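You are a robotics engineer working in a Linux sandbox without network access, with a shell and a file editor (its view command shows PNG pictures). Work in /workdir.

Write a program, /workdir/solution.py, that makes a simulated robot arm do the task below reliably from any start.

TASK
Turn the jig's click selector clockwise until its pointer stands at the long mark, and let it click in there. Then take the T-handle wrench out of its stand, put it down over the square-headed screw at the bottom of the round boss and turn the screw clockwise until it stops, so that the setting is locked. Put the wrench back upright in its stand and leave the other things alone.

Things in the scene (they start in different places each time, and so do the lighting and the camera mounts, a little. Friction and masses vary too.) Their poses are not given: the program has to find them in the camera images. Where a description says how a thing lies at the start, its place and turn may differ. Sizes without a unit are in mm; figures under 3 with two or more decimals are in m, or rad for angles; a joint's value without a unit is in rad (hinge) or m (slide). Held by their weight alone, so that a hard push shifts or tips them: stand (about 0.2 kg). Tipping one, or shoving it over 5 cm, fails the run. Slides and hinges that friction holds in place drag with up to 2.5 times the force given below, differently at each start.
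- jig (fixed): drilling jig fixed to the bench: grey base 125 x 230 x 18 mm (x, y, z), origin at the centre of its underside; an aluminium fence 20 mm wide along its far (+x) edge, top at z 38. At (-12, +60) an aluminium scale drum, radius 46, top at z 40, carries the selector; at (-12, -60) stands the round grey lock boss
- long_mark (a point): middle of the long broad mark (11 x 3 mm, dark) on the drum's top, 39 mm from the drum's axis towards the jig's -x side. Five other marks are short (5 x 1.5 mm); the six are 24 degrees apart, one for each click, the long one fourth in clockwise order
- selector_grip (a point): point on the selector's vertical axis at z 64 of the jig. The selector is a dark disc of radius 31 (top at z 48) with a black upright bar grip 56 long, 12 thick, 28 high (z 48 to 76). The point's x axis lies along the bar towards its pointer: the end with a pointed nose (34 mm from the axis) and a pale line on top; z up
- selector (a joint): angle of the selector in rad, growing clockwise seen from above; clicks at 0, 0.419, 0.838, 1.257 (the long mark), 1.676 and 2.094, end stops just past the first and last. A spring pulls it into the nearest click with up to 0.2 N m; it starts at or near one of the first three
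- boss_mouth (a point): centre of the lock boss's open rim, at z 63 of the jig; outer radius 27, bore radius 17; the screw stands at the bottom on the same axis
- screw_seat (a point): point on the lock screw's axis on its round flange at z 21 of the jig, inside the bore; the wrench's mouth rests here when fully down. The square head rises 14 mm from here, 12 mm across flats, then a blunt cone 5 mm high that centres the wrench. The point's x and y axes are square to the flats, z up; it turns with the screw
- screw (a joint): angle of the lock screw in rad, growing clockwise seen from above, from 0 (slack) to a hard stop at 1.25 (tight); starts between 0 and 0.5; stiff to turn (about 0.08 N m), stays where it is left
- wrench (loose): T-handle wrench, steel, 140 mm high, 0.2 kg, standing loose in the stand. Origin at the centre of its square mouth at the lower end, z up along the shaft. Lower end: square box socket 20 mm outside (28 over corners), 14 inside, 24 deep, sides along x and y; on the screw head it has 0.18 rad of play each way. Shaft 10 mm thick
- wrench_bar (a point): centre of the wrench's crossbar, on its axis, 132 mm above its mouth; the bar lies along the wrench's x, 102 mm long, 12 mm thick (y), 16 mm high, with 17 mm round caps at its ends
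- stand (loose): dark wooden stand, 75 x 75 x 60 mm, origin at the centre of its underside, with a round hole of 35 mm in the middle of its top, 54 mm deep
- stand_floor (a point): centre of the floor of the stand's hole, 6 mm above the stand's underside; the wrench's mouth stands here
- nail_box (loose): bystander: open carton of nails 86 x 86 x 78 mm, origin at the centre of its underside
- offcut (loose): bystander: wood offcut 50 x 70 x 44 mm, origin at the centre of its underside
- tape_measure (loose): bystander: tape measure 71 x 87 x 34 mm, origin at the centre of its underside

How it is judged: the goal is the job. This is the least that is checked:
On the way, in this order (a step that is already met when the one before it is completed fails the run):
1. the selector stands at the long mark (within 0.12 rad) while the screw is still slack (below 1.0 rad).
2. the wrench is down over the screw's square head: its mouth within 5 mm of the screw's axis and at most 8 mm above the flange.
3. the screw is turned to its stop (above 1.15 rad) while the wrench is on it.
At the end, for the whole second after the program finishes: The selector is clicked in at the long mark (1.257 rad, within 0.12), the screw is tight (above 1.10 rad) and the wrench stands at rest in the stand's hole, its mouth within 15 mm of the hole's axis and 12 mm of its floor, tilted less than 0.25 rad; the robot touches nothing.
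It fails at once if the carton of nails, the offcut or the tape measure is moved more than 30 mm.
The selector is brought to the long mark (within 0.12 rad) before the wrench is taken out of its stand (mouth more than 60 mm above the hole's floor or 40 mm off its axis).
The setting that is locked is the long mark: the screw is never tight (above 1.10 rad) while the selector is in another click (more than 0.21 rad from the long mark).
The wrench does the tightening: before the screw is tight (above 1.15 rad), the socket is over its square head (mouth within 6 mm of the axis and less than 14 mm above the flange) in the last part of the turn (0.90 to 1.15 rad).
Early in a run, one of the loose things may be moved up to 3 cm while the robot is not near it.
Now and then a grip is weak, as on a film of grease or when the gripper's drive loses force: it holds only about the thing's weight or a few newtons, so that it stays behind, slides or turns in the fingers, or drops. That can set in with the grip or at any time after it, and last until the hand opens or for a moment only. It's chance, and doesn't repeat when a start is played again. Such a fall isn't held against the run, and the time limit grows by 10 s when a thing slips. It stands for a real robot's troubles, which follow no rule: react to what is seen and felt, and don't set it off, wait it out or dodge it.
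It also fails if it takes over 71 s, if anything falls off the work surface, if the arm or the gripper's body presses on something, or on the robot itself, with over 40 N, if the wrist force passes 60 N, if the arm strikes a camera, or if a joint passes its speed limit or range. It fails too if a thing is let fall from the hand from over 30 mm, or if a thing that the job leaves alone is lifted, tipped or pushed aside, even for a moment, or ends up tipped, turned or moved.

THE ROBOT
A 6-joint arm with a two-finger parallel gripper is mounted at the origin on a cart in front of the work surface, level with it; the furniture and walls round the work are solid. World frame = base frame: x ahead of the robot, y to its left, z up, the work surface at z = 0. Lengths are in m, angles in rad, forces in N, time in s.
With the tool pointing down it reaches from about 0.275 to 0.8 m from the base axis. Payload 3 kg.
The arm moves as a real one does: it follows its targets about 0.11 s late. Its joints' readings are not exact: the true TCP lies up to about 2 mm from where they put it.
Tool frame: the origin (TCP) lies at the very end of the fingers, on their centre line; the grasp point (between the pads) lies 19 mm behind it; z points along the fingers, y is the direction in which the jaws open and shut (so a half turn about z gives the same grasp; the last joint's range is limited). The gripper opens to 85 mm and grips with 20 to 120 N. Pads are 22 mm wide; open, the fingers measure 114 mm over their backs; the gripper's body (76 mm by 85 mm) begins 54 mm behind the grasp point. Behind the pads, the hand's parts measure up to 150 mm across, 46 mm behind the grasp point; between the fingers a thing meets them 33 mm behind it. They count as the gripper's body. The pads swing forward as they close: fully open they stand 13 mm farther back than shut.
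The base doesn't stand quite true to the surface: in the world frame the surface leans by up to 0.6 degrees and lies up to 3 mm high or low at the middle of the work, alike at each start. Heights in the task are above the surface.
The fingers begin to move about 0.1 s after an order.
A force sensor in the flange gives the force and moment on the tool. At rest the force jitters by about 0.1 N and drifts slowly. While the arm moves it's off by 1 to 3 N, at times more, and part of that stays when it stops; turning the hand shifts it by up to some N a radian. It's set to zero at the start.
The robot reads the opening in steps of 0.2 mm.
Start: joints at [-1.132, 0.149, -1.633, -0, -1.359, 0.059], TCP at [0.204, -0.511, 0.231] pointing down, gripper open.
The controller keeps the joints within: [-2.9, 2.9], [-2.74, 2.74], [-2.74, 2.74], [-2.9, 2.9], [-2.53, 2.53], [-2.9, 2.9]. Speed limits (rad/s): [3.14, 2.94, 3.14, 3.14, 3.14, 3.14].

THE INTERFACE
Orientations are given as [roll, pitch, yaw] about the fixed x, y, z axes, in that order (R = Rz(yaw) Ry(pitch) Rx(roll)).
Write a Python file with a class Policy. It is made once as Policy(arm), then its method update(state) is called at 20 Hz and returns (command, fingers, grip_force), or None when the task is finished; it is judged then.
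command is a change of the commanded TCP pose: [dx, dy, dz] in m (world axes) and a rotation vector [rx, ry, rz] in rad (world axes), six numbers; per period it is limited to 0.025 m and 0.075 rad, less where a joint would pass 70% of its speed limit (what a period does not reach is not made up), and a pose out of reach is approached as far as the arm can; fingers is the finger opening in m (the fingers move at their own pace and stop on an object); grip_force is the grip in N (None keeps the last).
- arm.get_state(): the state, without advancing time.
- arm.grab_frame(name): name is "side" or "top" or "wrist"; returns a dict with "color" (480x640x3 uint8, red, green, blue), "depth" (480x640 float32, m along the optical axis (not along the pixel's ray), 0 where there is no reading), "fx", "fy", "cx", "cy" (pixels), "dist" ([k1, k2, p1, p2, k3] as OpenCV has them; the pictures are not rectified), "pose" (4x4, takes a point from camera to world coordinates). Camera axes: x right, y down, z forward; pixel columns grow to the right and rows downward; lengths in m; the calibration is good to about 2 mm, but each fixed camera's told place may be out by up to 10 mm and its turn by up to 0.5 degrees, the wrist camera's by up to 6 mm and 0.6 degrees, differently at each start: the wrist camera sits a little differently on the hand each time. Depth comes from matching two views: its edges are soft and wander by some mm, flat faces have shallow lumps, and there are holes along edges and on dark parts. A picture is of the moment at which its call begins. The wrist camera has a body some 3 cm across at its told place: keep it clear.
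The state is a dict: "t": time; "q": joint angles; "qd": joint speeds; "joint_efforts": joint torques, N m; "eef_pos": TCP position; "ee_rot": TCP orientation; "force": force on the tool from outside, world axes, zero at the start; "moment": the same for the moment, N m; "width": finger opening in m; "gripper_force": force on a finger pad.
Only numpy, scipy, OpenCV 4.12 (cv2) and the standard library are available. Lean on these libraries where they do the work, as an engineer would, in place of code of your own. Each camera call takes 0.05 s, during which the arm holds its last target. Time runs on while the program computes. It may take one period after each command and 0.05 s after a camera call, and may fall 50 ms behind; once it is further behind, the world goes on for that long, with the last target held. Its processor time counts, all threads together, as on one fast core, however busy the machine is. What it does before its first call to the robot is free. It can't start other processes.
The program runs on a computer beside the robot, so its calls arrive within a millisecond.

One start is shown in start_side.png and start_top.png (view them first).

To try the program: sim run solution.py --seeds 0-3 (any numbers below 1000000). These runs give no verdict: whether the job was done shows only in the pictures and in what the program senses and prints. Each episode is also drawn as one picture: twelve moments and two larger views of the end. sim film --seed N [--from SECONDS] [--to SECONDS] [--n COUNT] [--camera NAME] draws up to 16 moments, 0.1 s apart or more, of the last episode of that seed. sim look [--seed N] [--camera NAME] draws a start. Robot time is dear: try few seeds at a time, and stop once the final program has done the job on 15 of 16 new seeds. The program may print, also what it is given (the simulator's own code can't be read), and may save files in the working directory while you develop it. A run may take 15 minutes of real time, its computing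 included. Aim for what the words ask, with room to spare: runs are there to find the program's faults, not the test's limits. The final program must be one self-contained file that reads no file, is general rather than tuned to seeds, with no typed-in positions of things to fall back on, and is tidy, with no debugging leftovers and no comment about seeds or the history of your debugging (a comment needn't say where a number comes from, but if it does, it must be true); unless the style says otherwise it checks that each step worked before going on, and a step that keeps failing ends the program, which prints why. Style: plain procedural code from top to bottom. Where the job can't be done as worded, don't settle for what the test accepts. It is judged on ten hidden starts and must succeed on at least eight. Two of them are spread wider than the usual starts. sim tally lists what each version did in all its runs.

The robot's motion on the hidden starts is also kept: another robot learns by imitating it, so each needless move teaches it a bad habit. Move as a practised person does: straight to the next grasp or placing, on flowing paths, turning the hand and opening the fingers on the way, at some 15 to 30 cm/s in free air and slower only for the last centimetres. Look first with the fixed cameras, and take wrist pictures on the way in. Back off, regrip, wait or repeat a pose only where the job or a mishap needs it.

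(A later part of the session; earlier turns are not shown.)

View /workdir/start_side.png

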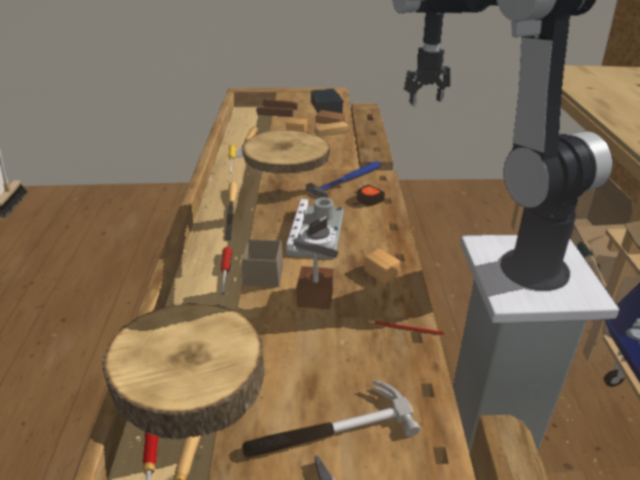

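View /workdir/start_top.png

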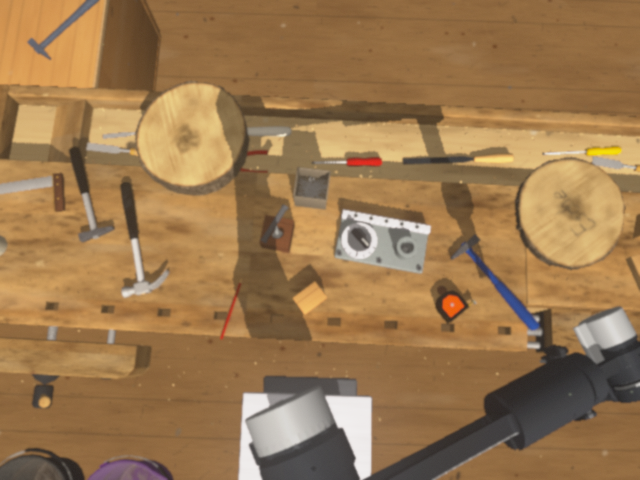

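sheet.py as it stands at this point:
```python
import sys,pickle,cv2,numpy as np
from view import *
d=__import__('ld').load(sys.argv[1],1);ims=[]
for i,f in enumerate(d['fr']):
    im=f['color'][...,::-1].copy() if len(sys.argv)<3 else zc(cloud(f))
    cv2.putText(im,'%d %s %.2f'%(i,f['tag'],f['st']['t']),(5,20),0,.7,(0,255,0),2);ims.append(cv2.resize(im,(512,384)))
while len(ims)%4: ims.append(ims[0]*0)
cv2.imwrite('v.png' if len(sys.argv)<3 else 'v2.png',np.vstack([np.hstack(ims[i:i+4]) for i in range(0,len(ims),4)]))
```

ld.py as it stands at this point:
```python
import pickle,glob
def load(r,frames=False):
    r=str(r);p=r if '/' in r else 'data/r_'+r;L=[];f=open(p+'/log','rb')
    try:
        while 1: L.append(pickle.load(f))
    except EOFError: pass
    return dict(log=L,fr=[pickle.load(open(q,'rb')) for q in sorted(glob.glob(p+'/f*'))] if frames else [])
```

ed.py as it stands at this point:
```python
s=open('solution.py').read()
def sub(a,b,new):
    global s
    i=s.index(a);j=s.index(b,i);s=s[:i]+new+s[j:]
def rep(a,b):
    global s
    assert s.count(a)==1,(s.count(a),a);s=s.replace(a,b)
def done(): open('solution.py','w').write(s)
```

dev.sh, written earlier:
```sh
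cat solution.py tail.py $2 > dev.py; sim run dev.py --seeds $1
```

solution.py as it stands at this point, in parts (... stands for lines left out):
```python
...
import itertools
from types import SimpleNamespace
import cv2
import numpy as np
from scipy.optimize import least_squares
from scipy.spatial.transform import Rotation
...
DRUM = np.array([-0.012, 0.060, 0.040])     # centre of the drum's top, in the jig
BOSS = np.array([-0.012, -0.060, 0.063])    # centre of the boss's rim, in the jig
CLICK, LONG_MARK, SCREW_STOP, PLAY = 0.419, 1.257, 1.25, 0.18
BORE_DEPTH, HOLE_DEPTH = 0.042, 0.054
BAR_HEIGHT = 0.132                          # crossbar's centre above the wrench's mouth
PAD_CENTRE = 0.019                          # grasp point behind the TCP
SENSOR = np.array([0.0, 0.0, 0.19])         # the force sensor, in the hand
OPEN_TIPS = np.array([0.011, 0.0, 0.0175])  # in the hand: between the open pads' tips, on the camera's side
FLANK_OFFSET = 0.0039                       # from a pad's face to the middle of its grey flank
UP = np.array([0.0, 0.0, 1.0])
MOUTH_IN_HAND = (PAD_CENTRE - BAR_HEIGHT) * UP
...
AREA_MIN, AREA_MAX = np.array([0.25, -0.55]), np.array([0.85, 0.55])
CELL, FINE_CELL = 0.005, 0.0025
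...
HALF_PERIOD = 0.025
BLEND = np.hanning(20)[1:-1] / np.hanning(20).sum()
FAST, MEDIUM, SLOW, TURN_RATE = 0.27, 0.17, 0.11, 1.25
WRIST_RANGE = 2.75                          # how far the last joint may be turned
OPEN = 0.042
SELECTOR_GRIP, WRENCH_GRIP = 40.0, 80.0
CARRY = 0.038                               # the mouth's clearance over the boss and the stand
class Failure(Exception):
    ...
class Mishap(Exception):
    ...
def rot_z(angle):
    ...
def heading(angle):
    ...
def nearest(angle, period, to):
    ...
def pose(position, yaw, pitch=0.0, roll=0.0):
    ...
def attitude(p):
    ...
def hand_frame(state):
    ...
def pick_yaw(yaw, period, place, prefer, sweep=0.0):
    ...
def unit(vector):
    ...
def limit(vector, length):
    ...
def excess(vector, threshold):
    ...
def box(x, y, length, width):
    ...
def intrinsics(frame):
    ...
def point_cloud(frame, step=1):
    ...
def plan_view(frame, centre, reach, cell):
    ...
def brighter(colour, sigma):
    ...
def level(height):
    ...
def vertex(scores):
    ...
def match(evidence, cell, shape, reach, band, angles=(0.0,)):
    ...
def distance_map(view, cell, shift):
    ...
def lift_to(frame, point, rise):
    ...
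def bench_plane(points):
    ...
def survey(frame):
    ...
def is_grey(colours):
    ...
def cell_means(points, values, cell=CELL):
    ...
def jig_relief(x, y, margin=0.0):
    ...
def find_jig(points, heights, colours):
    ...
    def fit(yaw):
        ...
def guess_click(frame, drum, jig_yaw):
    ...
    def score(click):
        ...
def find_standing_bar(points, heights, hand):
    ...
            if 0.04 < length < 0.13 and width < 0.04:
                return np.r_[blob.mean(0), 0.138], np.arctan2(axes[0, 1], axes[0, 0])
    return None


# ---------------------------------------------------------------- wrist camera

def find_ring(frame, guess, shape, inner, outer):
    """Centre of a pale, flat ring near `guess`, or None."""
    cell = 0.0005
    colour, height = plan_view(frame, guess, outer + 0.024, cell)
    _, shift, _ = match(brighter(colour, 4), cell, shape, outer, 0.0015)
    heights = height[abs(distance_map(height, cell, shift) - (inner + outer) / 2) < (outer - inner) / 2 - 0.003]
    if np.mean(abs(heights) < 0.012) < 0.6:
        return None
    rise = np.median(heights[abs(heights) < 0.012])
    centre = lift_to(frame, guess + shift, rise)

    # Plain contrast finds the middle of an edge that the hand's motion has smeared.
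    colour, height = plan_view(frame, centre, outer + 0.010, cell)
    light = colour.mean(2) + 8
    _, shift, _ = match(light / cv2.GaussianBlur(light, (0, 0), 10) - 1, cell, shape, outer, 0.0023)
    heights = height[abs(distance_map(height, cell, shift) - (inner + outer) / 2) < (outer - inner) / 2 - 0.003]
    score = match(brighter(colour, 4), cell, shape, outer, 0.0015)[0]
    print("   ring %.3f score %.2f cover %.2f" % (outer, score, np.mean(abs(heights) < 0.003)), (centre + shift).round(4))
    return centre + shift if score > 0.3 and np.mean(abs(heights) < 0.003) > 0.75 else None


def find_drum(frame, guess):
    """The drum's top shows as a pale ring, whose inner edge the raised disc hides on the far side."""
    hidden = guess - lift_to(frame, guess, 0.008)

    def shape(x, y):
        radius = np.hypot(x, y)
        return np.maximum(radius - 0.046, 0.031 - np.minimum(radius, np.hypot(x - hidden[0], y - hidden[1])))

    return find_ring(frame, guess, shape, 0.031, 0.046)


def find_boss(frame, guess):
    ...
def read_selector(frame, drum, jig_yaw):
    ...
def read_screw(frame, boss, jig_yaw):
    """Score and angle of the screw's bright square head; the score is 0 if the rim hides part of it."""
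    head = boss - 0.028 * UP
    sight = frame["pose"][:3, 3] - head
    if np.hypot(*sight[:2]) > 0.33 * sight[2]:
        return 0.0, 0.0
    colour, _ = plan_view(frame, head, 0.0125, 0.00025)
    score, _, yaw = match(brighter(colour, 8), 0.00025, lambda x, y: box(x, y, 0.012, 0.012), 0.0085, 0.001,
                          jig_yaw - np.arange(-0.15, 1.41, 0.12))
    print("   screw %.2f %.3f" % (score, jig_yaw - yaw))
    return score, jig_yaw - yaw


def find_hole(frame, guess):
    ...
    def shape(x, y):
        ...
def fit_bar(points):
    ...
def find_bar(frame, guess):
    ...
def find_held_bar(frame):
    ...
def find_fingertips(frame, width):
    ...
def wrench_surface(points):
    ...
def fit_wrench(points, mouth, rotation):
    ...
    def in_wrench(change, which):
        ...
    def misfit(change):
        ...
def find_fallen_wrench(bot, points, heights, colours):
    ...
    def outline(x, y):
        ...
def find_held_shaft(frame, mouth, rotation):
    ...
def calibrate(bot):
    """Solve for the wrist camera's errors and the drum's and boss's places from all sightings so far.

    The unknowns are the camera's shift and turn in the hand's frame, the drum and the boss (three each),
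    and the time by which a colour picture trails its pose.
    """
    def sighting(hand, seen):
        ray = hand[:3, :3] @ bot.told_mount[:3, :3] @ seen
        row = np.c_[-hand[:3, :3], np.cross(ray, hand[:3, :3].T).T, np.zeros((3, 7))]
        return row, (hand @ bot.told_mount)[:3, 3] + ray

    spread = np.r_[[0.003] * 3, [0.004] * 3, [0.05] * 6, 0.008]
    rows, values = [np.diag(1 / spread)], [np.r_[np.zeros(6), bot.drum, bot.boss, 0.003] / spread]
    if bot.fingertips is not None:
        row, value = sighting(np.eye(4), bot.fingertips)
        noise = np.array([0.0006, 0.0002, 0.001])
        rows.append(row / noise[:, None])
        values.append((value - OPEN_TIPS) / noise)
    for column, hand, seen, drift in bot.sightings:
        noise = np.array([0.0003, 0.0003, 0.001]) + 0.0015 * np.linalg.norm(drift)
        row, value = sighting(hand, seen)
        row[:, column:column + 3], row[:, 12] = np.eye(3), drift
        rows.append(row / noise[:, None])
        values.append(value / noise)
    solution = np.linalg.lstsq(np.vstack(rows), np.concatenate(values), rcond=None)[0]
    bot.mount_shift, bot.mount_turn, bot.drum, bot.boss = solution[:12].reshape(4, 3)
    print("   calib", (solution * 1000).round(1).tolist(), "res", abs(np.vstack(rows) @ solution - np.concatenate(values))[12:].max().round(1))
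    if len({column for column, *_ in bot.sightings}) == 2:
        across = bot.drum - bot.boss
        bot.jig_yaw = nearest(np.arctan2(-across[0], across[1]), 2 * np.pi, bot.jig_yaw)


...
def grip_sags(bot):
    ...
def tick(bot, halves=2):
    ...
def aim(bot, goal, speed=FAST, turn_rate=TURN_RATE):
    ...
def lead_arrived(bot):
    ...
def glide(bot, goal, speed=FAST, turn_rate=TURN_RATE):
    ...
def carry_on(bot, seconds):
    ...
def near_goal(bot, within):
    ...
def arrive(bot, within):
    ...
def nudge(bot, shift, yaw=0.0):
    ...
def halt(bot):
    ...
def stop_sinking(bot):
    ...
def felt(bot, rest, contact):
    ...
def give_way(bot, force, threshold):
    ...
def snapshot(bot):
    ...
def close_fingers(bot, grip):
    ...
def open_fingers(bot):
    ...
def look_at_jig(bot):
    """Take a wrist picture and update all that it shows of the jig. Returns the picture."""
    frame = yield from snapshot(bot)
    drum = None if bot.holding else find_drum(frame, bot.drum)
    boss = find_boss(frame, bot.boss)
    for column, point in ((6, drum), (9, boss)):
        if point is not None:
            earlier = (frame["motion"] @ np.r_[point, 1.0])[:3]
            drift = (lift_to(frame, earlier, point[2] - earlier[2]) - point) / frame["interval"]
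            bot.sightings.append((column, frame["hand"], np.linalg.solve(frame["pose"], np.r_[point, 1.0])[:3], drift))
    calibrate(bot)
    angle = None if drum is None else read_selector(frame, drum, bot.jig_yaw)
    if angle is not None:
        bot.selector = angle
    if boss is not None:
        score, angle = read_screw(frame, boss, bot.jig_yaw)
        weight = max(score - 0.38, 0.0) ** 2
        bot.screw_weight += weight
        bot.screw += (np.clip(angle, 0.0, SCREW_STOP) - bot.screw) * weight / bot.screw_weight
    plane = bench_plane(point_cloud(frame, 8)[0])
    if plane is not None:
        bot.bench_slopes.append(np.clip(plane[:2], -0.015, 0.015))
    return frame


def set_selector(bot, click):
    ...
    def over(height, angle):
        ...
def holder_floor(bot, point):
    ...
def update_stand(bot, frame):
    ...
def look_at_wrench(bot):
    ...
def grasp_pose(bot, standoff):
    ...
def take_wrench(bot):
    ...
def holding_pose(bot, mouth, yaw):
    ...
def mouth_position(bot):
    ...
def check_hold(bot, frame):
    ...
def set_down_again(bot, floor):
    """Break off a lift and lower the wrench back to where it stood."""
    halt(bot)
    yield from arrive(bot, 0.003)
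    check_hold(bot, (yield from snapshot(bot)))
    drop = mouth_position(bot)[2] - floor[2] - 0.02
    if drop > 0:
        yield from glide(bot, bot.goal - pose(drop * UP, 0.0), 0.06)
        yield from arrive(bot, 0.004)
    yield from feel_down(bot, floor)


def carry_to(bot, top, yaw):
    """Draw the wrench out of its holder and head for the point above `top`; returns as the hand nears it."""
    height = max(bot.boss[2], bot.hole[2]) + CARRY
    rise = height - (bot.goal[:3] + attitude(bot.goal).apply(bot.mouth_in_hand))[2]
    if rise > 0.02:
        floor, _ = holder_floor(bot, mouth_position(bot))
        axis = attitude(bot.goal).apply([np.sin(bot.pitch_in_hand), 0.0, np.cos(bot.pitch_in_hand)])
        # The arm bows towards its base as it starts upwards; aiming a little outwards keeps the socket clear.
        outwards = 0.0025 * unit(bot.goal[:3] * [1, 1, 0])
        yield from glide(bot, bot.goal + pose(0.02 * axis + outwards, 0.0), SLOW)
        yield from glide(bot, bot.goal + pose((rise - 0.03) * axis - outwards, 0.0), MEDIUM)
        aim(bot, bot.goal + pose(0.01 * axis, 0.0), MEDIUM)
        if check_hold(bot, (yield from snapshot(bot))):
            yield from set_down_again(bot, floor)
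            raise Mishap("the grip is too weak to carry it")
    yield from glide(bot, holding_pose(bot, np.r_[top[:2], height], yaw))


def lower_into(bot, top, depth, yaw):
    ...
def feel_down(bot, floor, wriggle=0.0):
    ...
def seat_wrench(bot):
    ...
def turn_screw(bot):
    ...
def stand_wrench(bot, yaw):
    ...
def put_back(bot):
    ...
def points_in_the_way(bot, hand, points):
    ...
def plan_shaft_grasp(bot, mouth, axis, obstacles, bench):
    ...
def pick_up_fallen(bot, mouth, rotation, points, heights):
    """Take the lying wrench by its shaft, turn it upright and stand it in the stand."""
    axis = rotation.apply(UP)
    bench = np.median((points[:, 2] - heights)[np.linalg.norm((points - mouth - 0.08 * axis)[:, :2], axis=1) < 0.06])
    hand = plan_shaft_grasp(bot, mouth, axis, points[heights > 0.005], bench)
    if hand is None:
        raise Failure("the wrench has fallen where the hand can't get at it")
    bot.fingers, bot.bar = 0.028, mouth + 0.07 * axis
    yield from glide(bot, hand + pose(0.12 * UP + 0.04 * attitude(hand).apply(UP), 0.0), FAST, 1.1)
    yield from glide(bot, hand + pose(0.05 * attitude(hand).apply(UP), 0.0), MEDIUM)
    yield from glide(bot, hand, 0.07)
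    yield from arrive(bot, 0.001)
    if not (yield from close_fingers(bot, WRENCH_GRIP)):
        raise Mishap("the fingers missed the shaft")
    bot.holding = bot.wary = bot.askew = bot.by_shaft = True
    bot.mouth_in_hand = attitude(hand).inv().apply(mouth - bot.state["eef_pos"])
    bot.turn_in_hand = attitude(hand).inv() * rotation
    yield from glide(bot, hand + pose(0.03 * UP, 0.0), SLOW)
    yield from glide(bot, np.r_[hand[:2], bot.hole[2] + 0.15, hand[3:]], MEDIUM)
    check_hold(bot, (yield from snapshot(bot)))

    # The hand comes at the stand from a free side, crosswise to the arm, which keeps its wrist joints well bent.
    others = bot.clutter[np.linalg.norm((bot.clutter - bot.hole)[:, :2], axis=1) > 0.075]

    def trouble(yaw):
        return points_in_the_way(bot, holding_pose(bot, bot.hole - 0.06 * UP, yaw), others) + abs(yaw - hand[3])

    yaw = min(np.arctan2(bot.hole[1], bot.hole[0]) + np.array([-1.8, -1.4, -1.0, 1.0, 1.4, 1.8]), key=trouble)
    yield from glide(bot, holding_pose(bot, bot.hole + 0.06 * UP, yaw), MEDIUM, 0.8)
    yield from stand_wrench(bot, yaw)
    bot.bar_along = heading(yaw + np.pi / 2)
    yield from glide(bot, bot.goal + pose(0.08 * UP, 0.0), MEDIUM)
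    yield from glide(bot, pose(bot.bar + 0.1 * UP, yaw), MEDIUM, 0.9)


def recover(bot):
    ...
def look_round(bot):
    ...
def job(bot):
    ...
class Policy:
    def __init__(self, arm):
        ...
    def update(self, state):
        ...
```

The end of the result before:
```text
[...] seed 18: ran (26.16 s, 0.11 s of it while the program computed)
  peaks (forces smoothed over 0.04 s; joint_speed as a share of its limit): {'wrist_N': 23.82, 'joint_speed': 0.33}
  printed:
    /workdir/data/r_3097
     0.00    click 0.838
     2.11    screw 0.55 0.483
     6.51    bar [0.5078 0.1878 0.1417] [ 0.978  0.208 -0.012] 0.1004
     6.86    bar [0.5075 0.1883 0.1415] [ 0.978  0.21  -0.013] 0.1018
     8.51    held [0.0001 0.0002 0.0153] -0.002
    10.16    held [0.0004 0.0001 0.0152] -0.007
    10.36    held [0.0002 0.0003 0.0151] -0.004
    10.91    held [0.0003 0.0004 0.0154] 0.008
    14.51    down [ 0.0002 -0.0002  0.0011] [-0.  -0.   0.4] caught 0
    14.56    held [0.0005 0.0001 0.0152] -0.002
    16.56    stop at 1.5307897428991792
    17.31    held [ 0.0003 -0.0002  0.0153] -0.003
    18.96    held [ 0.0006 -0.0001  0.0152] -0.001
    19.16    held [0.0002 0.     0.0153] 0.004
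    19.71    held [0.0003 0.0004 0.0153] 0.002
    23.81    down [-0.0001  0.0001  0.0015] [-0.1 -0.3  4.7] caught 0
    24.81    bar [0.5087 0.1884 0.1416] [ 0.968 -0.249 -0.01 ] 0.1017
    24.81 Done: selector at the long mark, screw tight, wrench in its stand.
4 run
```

```bash
cd /workdir; python3 sheet.py data/r_3097; cat > z12.py <<'E'
import sys
from solution import *
from ld import *
d=load(sys.argv[1],1)
for f in d['fr'][2:8]:
    b=SimpleNamespace(**f['bot']);f=dict(f);m=b.told_mount.copy();f['hand']=f['pose']@np.linalg.inv(m);m[:3,:3]=Rotation.from_rotvec(b.mount_turn).as_matrix()@m[:3,:3];m[:3,3]+=b.mount_shift;f['pose']=f['hand']@m
    s=f['pose'][:3,3]-b.boss+.028*UP;print(f['st']['t'],np.hypot(*s[:2])/s[2]);find_boss(f,b.boss);find_drum(f,b.drum)
E
python3 z12.py 3097
```

View /workdir/v.png

```text
1.6083 0.22985555473648595
   ring 0.027 score 0.29 cover 0.91 [ 0.4406 -0.2233  0.0653]
1.8583 0.09884573453159813
   ring 0.027 score 0.23 cover 0.99 [ 0.439  -0.2236  0.0654]
   ring 0.046 score 0.50 cover 0.73 [ 0.4798 -0.1099  0.0429]
2.1083 0.21798013550629136
   ring 0.027 score 0.37 cover 0.99 [ 0.4399 -0.2236  0.0654]
   ring 0.046 score 0.62 cover 0.91 [ 0.4795 -0.1103  0.0426]
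2.4083 0.47298054443463455
   ring 0.027 score 0.75 cover 0.99 [ 0.4395 -0.2236  0.0653]
   ring 0.046 score 0.57 cover 0.91 [ 0.4791 -0.1103  0.0426]
2.6583 0.6816330260936287
   ring 0.027 score 0.76 cover 0.99 [ 0.439  -0.2239  0.0656]
   ring 0.046 score 0.57 cover 0.89 [ 0.4785 -0.1109  0.0427]
5.1083 0.6196688170398118
   ring 0.027 score 0.77 cover 0.96 [ 0.4374 -0.2251  0.0657]
   ring 0.046 score 0.56 cover 0.91 [ 0.4771 -0.1106  0.0428]
```

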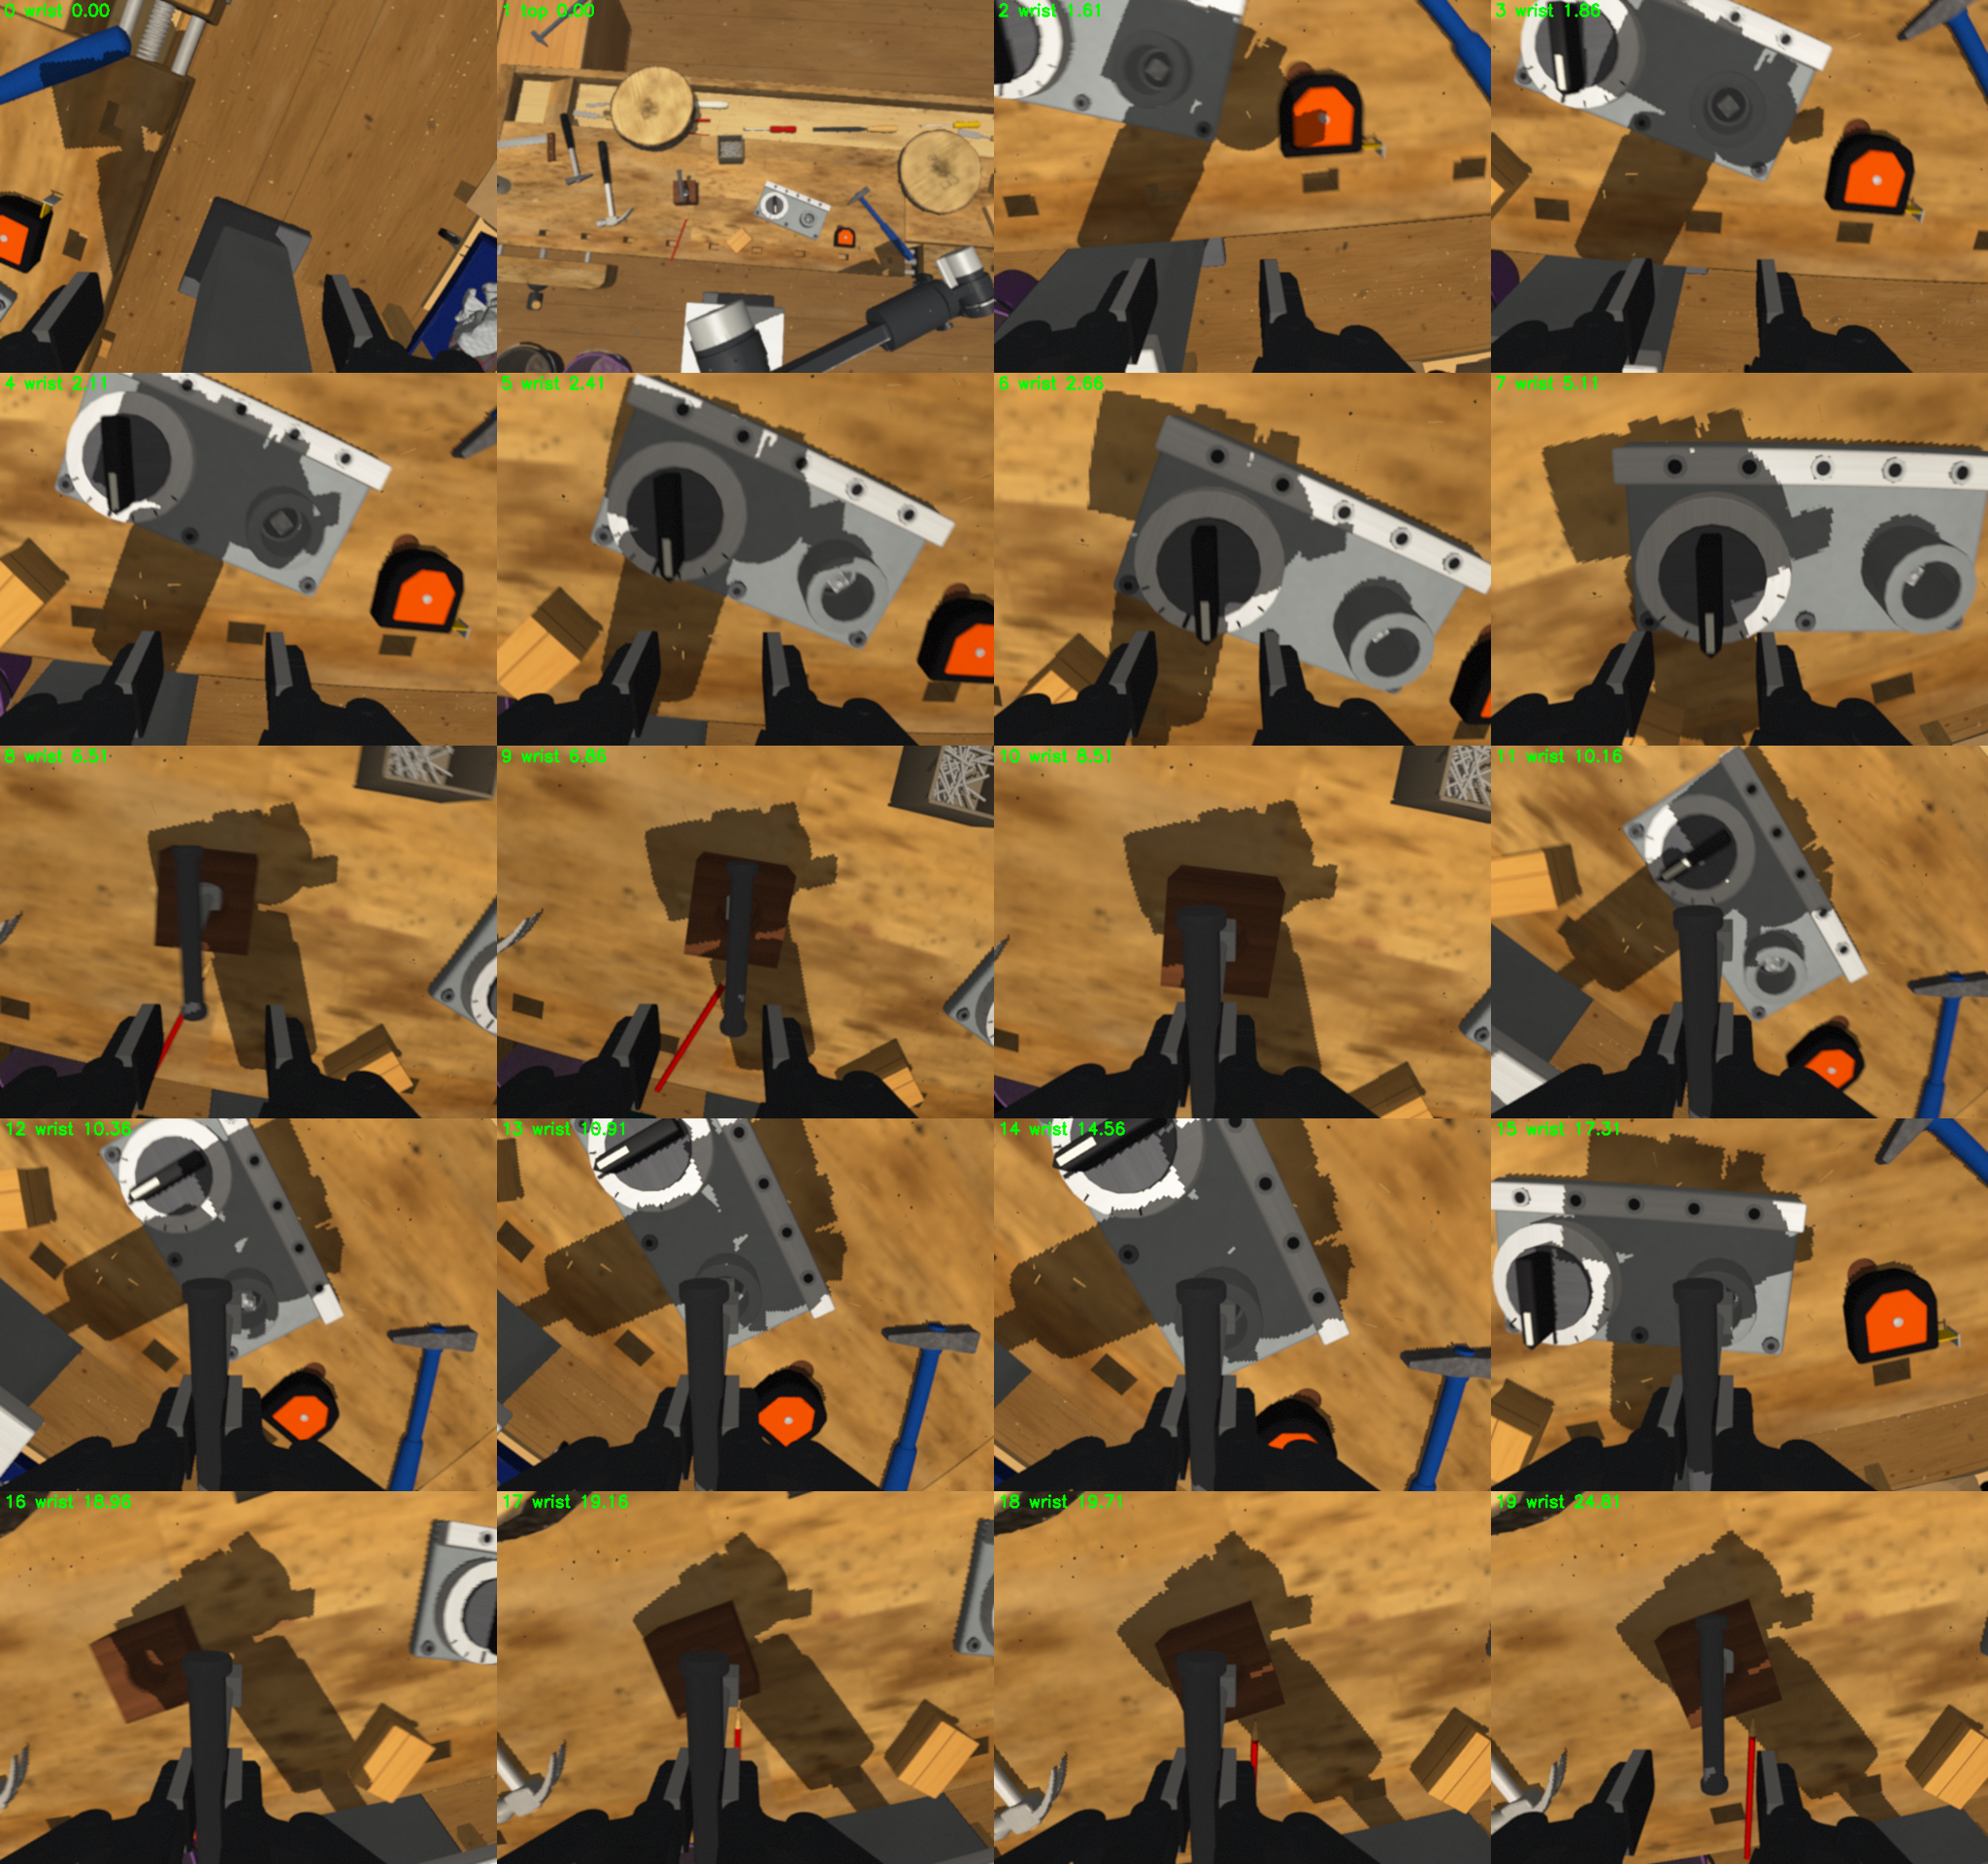

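```bash
cd /workdir; cat > e11.py <<'E'
from ed import *
sub("def find_ring(","def find_drum",'''def find_ring(frame, guess, shape, inner, outer):
    """Centre of a pale, raised ring near `guess` and the uncertainty of it, or None."""
    def on_ring(height, cell, shift):
        return height[abs(distance_map(height, cell, shift) - (inner + outer) / 2) < (outer - inner) / 2 - 0.003]

    _, height = plan_view(frame, guess, outer + 0.03, 0.001)
    raised = np.where(height < 0.045, np.clip((height + 0.011) / 0.004, -1, 1), 0.0)
    _, shift, _ = match(raised, 0.001, lambda x, y: np.hypot(x, y) - outer, outer, 0.003)
    heights = on_ring(height, 0.001, shift)
    if np.mean(abs(heights) < 0.012) < 0.6:
        return None
    centre = lift_to(frame, guess + shift, np.median(heights[abs(heights) < 0.012]))

    # The colour edge is finer, unless in deep shadow; plain contrast finds its middle even when motion smears it.
    colour, height = plan_view(frame, centre, outer + 0.011, 0.0005)
    score = match(brighter(colour, 4), 0.0005, shape, outer, 0.0015)[0]
    light = colour.mean(2) + 8
    _, shift, _ = match(light / cv2.GaussianBlur(light, (0, 0), 10) - 1, 0.0005, shape, outer, 0.0023)
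    shift, noise = (shift, 0.0003) if score > 0.4 else (np.zeros(3), 0.0015)
    print("   ring %.3f score %.2f cover %.2f" % (outer, score, np.mean(abs(on_ring(height, 0.0005, shift)) < 0.003)), (centre + shift).round(4), shift.round(4))
    return (centre + shift, noise) if np.mean(abs(on_ring(height, 0.0005, shift)) < 0.003) > 0.75 else None


''')
rep("for column, hand, seen, drift in bot.sightings:\n        noise = np.array([0.0003, 0.0003, 0.001])","for column, hand, seen, drift, sideways in bot.sightings:\n        noise = np.array([sideways, sideways, 0.001])")
sub("    for column, point in ((6","    if angle is not None",'''    for column, found in ((6, drum), (9, boss)):
        if found is not None:
            point, noise = found
            earlier = (frame["motion"] @ np.r_[point, 1.0])[:3]
            drift = (lift_to(frame, earlier, point[2] - earlier[2]) - point) / frame["interval"]
            seen = np.linalg.solve(frame["pose"], np.r_[point, 1.0])[:3]
            bot.sightings.append((column, frame["hand"], seen, drift, noise))
    calibrate(bot)
    angle = None if drum is None else read_selector(frame, drum[0], bot.jig_yaw)
''')
rep("read_screw(frame, boss, bot.jig_yaw)","read_screw(frame, boss[0], bot.jig_yaw)")
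rep("plan_view(frame, head, 0.0125,","plan_view(frame, head, 0.014,")
rep('''    check_hold(bot, (yield from snapshot(bot)))
    if not bot.wary:
''','''    bot.wary = bot.askew
    check_hold(bot, (yield from snapshot(bot)))
    if not bot.wary:
''')
done()
E
python3 e11.py; python3 z12.py 3097; python3 z12.py 7012; cat > ver.py <<'E'
_job=job
def job(bot):
    yield from _job(bot)
    y=pick_yaw(bot.goal[3],.3,bot.boss,bot.goal[3])
    yield from glide(bot,pose(np.r_[(bot.boss-.06*heading(y))[:2],.21],y)); yield from arrive(bot,.002)
    f=yield from snapshot(bot); print('VERIFY screw',read_screw(f,bot.boss,bot.jig_yaw))
E
for i in 1 2 3; do cat ver.py >> i$i.py; done; F='ring|drawn|calib|hole s|selector 0|  bar|held \[.* 0.01[789]'
sh dev.sh 11 i1.py | grep -vE "$F"; sh dev.sh 19 i2.py | grep -vE "$F";
```

```text
1.6083 0.22985555473648595
   ring 0.027 score 0.29 cover 0.99 [ 0.4394 -0.2255  0.0657] [0. 0. 0.]
1.8583 0.09884573453159813
   ring 0.027 score 0.23 cover 0.99 [ 0.4393 -0.2243  0.0654] [0. 0. 0.]
   ring 0.046 score 0.49 cover 0.73 [ 0.4798 -0.11    0.043 ] [0.0015 0.0026 0.    ]
2.1083 0.21798013550629136
   ring 0.027 score 0.37 cover 0.99 [ 0.4397 -0.2242  0.0654] [0. 0. 0.]
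   ring 0.046 score 0.61 cover 0.91 [ 0.4795 -0.1103  0.0426] [0.0003 0.0016 0.    ]
2.4083 0.47298054443463455
   ring 0.027 score 0.74 cover 1.00 [ 0.4395 -0.2237  0.0653] [-0.0009 -0.0006  0.    ]
   ring 0.046 score 0.57 cover 0.91 [ 0.4791 -0.1104  0.0427] [0.0005 0.001  0.    ]
2.6583 0.6816330260936287
   ring 0.027 score 0.75 cover 0.99 [ 0.4389 -0.2241  0.0654] [-0.002 -0.001  0.   ]
   ring 0.046 score 0.56 cover 0.90 [ 0.4785 -0.1109  0.0428] [-0.0005  0.0007  0.    ]
5.1083 0.6196688170398118
   ring 0.027 score 0.76 cover 0.96 [ 0.4375 -0.2251  0.0657] [-0.0028 -0.0017  0.    ]
   ring 0.046 score 0.56 cover 0.91 [ 0.4771 -0.1106  0.0428] [-0.0015  0.001   0.    ]
2.3917 0.2543780017129703
   ring 0.027 score 0.51 cover 0.92 [0.4787 0.0048 0.065 ] [0.0007 0.0025 0.    ]
2.6417 0.08132674293522282
   ring 0.027 score 0.52 cover 0.74 [0.4801 0.006  0.0649] [0.0019 0.003  0.    ]
   ring 0.046 score 0.27 cover 0.59 [0.5199 0.1134 0.0423] [0. 0. 0.]
2.8917 0.187503008215749
   ring 0.027 score 0.55 cover 0.90 [0.4806 0.0053 0.0651] [0.0022 0.0016 0.    ]
   ring 0.046 score 0.50 cover 0.89 [0.5221 0.1169 0.0422] [0.0014 0.0026 0.    ]
3.2417 0.45420947381455695
   ring 0.027 score 0.55 cover 0.95 [0.4814 0.0058 0.0654] [0.0015 0.0015 0.    ]
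   ring 0.046 score 0.47 cover 0.87 [0.5224 0.1166 0.0423] [0.0013 0.0016 0.    ]
3.4917 0.6462815470795685
   ring 0.027 score 0.63 cover 0.99 [0.48   0.0042 0.0654] [-0.0003 -0.0005  0.    ]
   ring 0.046 score 0.62 cover 0.89 [0.5218 0.1156 0.0424] [0.0002 0.0009 0.    ]
5.8417 0.5766286491546252
   ring 0.027 score 0.63 cover 0.94 [0.4774 0.0023 0.0653] [-0.0033 -0.0022  0.    ]
   ring 0.046 score 0.56 cover 0.91 [0.5205 0.1161 0.0425] [-0.0013  0.0011  0.    ]
seed 11: ran (44.28 s, 0.28 s of it while the program computed)
  peaks (forces smoothed over 0.04 s; joint_speed as a share of its limit): {'wrist_N': 17.29, 'joint_speed': 0.52}
  printed:
    /workdir/data/r_4871
     0.00    click 0.419
     2.45    screw 0.47 -0.010
     2.70    screw 0.60 0.075
     2.95    screw 0.61 0.098
    10.65 INJECT [ 0.511 -0.145  0.223]
    10.90 Taking the wrench anew: the wrench slipped out of the fingers.
    12.10    fallen 0.9147522449493408 [ 0.50231498 -0.09281509] 1.9426805112786827 4127
    12.10    fit 0.9573540101768839 [0.10289705 0.0218741  0.143278  ]
    12.10    plan [1068, 1260, 1396, 1050, 1045, 1046, 1139, 1042, 49, 248, 391, 34, 26, 32, 127, 22, 1073, 1214, 1287, 1058, 1053, 1052, 1052, 1050, 57, 204, 284, 42, 34, 40, 42, 30] [ 0.504 -0.096  0.012 -1.204 -0.344  0.   ]
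    16.62    shaft 1058 1017 [ 0.0687  0.     -0.0215] [ 0.0667 -0.0011 -0.0232] [-0.919  0.021  0.395]
    18.73    shaft 1027 990 [ 0.0667 -0.0011 -0.0232] [ 0.0667 -0.0009 -0.0234] [-0.916  0.002  0.401]
    18.93    shaft 1000 954 [ 0.0667 -0.0009 -0.0234] [ 0.0666 -0.0012 -0.0236] [-0.916  0.009  0.401]
    19.52    shaft 1031 975 [ 0.0666 -0.0012 -0.0236] [ 0.0669 -0.0013 -0.0236] [-0.917  0.018  0.399]
    24.27    down [ 0.0002 -0.0001  0.0011] [-0.2 -0.8  0.7] caught 0
    34.58    down [ 0.0002 -0.0002  0.0012] [ 0.  -0.   0.1] caught 0
    36.98    stop at 1.5071697204347576
    40.33    down [ 0.0003 -0.0003  0.001 ] [-0.   0.   0.1] caught 0
    41.33 Done: selector at the long mark, screw tight, wrench in its stand.
    42.92    screw 0.74 1.290
    42.92 VERIFY screw (0.7355957627296448, np.float64(1.29))
1 run
seed 19: ran (24.58 s, 0.08 s of it while the program computed)
  peaks (forces smoothed over 0.04 s; joint_speed as a share of its limit): {'wrist_N': 26.04, 'joint_speed': 0.29}
  printed:
    /workdir/data/r_8234
     0.00    click 0.419
     1.73    screw 0.52 0.374
     1.98    screw 0.48 0.412
     2.23    screw 0.55 0.363
    10.78    screw 0.27 1.004
    11.43 INJECT [ 0.569 -0.296  0.185]
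    11.68    held [-0.0028  0.0001 -0.0033] -0.012
    11.68 The wrench has slipped in the fingers.
    11.68    down [-0.0002 -0.0003  0.0009] [-0. -0.  0.] caught 0
    11.78    held [ 0.0015  0.0002 -0.0042] -0.001
    11.78 Taking the wrench anew: the wrench sits askew in the fingers.
    16.23    stop at 1.4637006268680606
    16.98    held [-0.0031  0.0001  0.0203] -0.016
    18.63    held [-0.0027  0.0003  0.0204] -0.014
    18.83    held [-0.0027 -0.0001  0.0207] 0.001
    20.23    down [ 0.0005 -0.0003  0.0013] [-0.2 -0.2  4.9] caught 0
    21.23 Done: selector at the long mark, screw tight, wrench in its stand.
    23.23    screw 0.70 1.290
    23.23 VERIFY screw (0.7014839053153992, np.float64(1.29))
1 run
```

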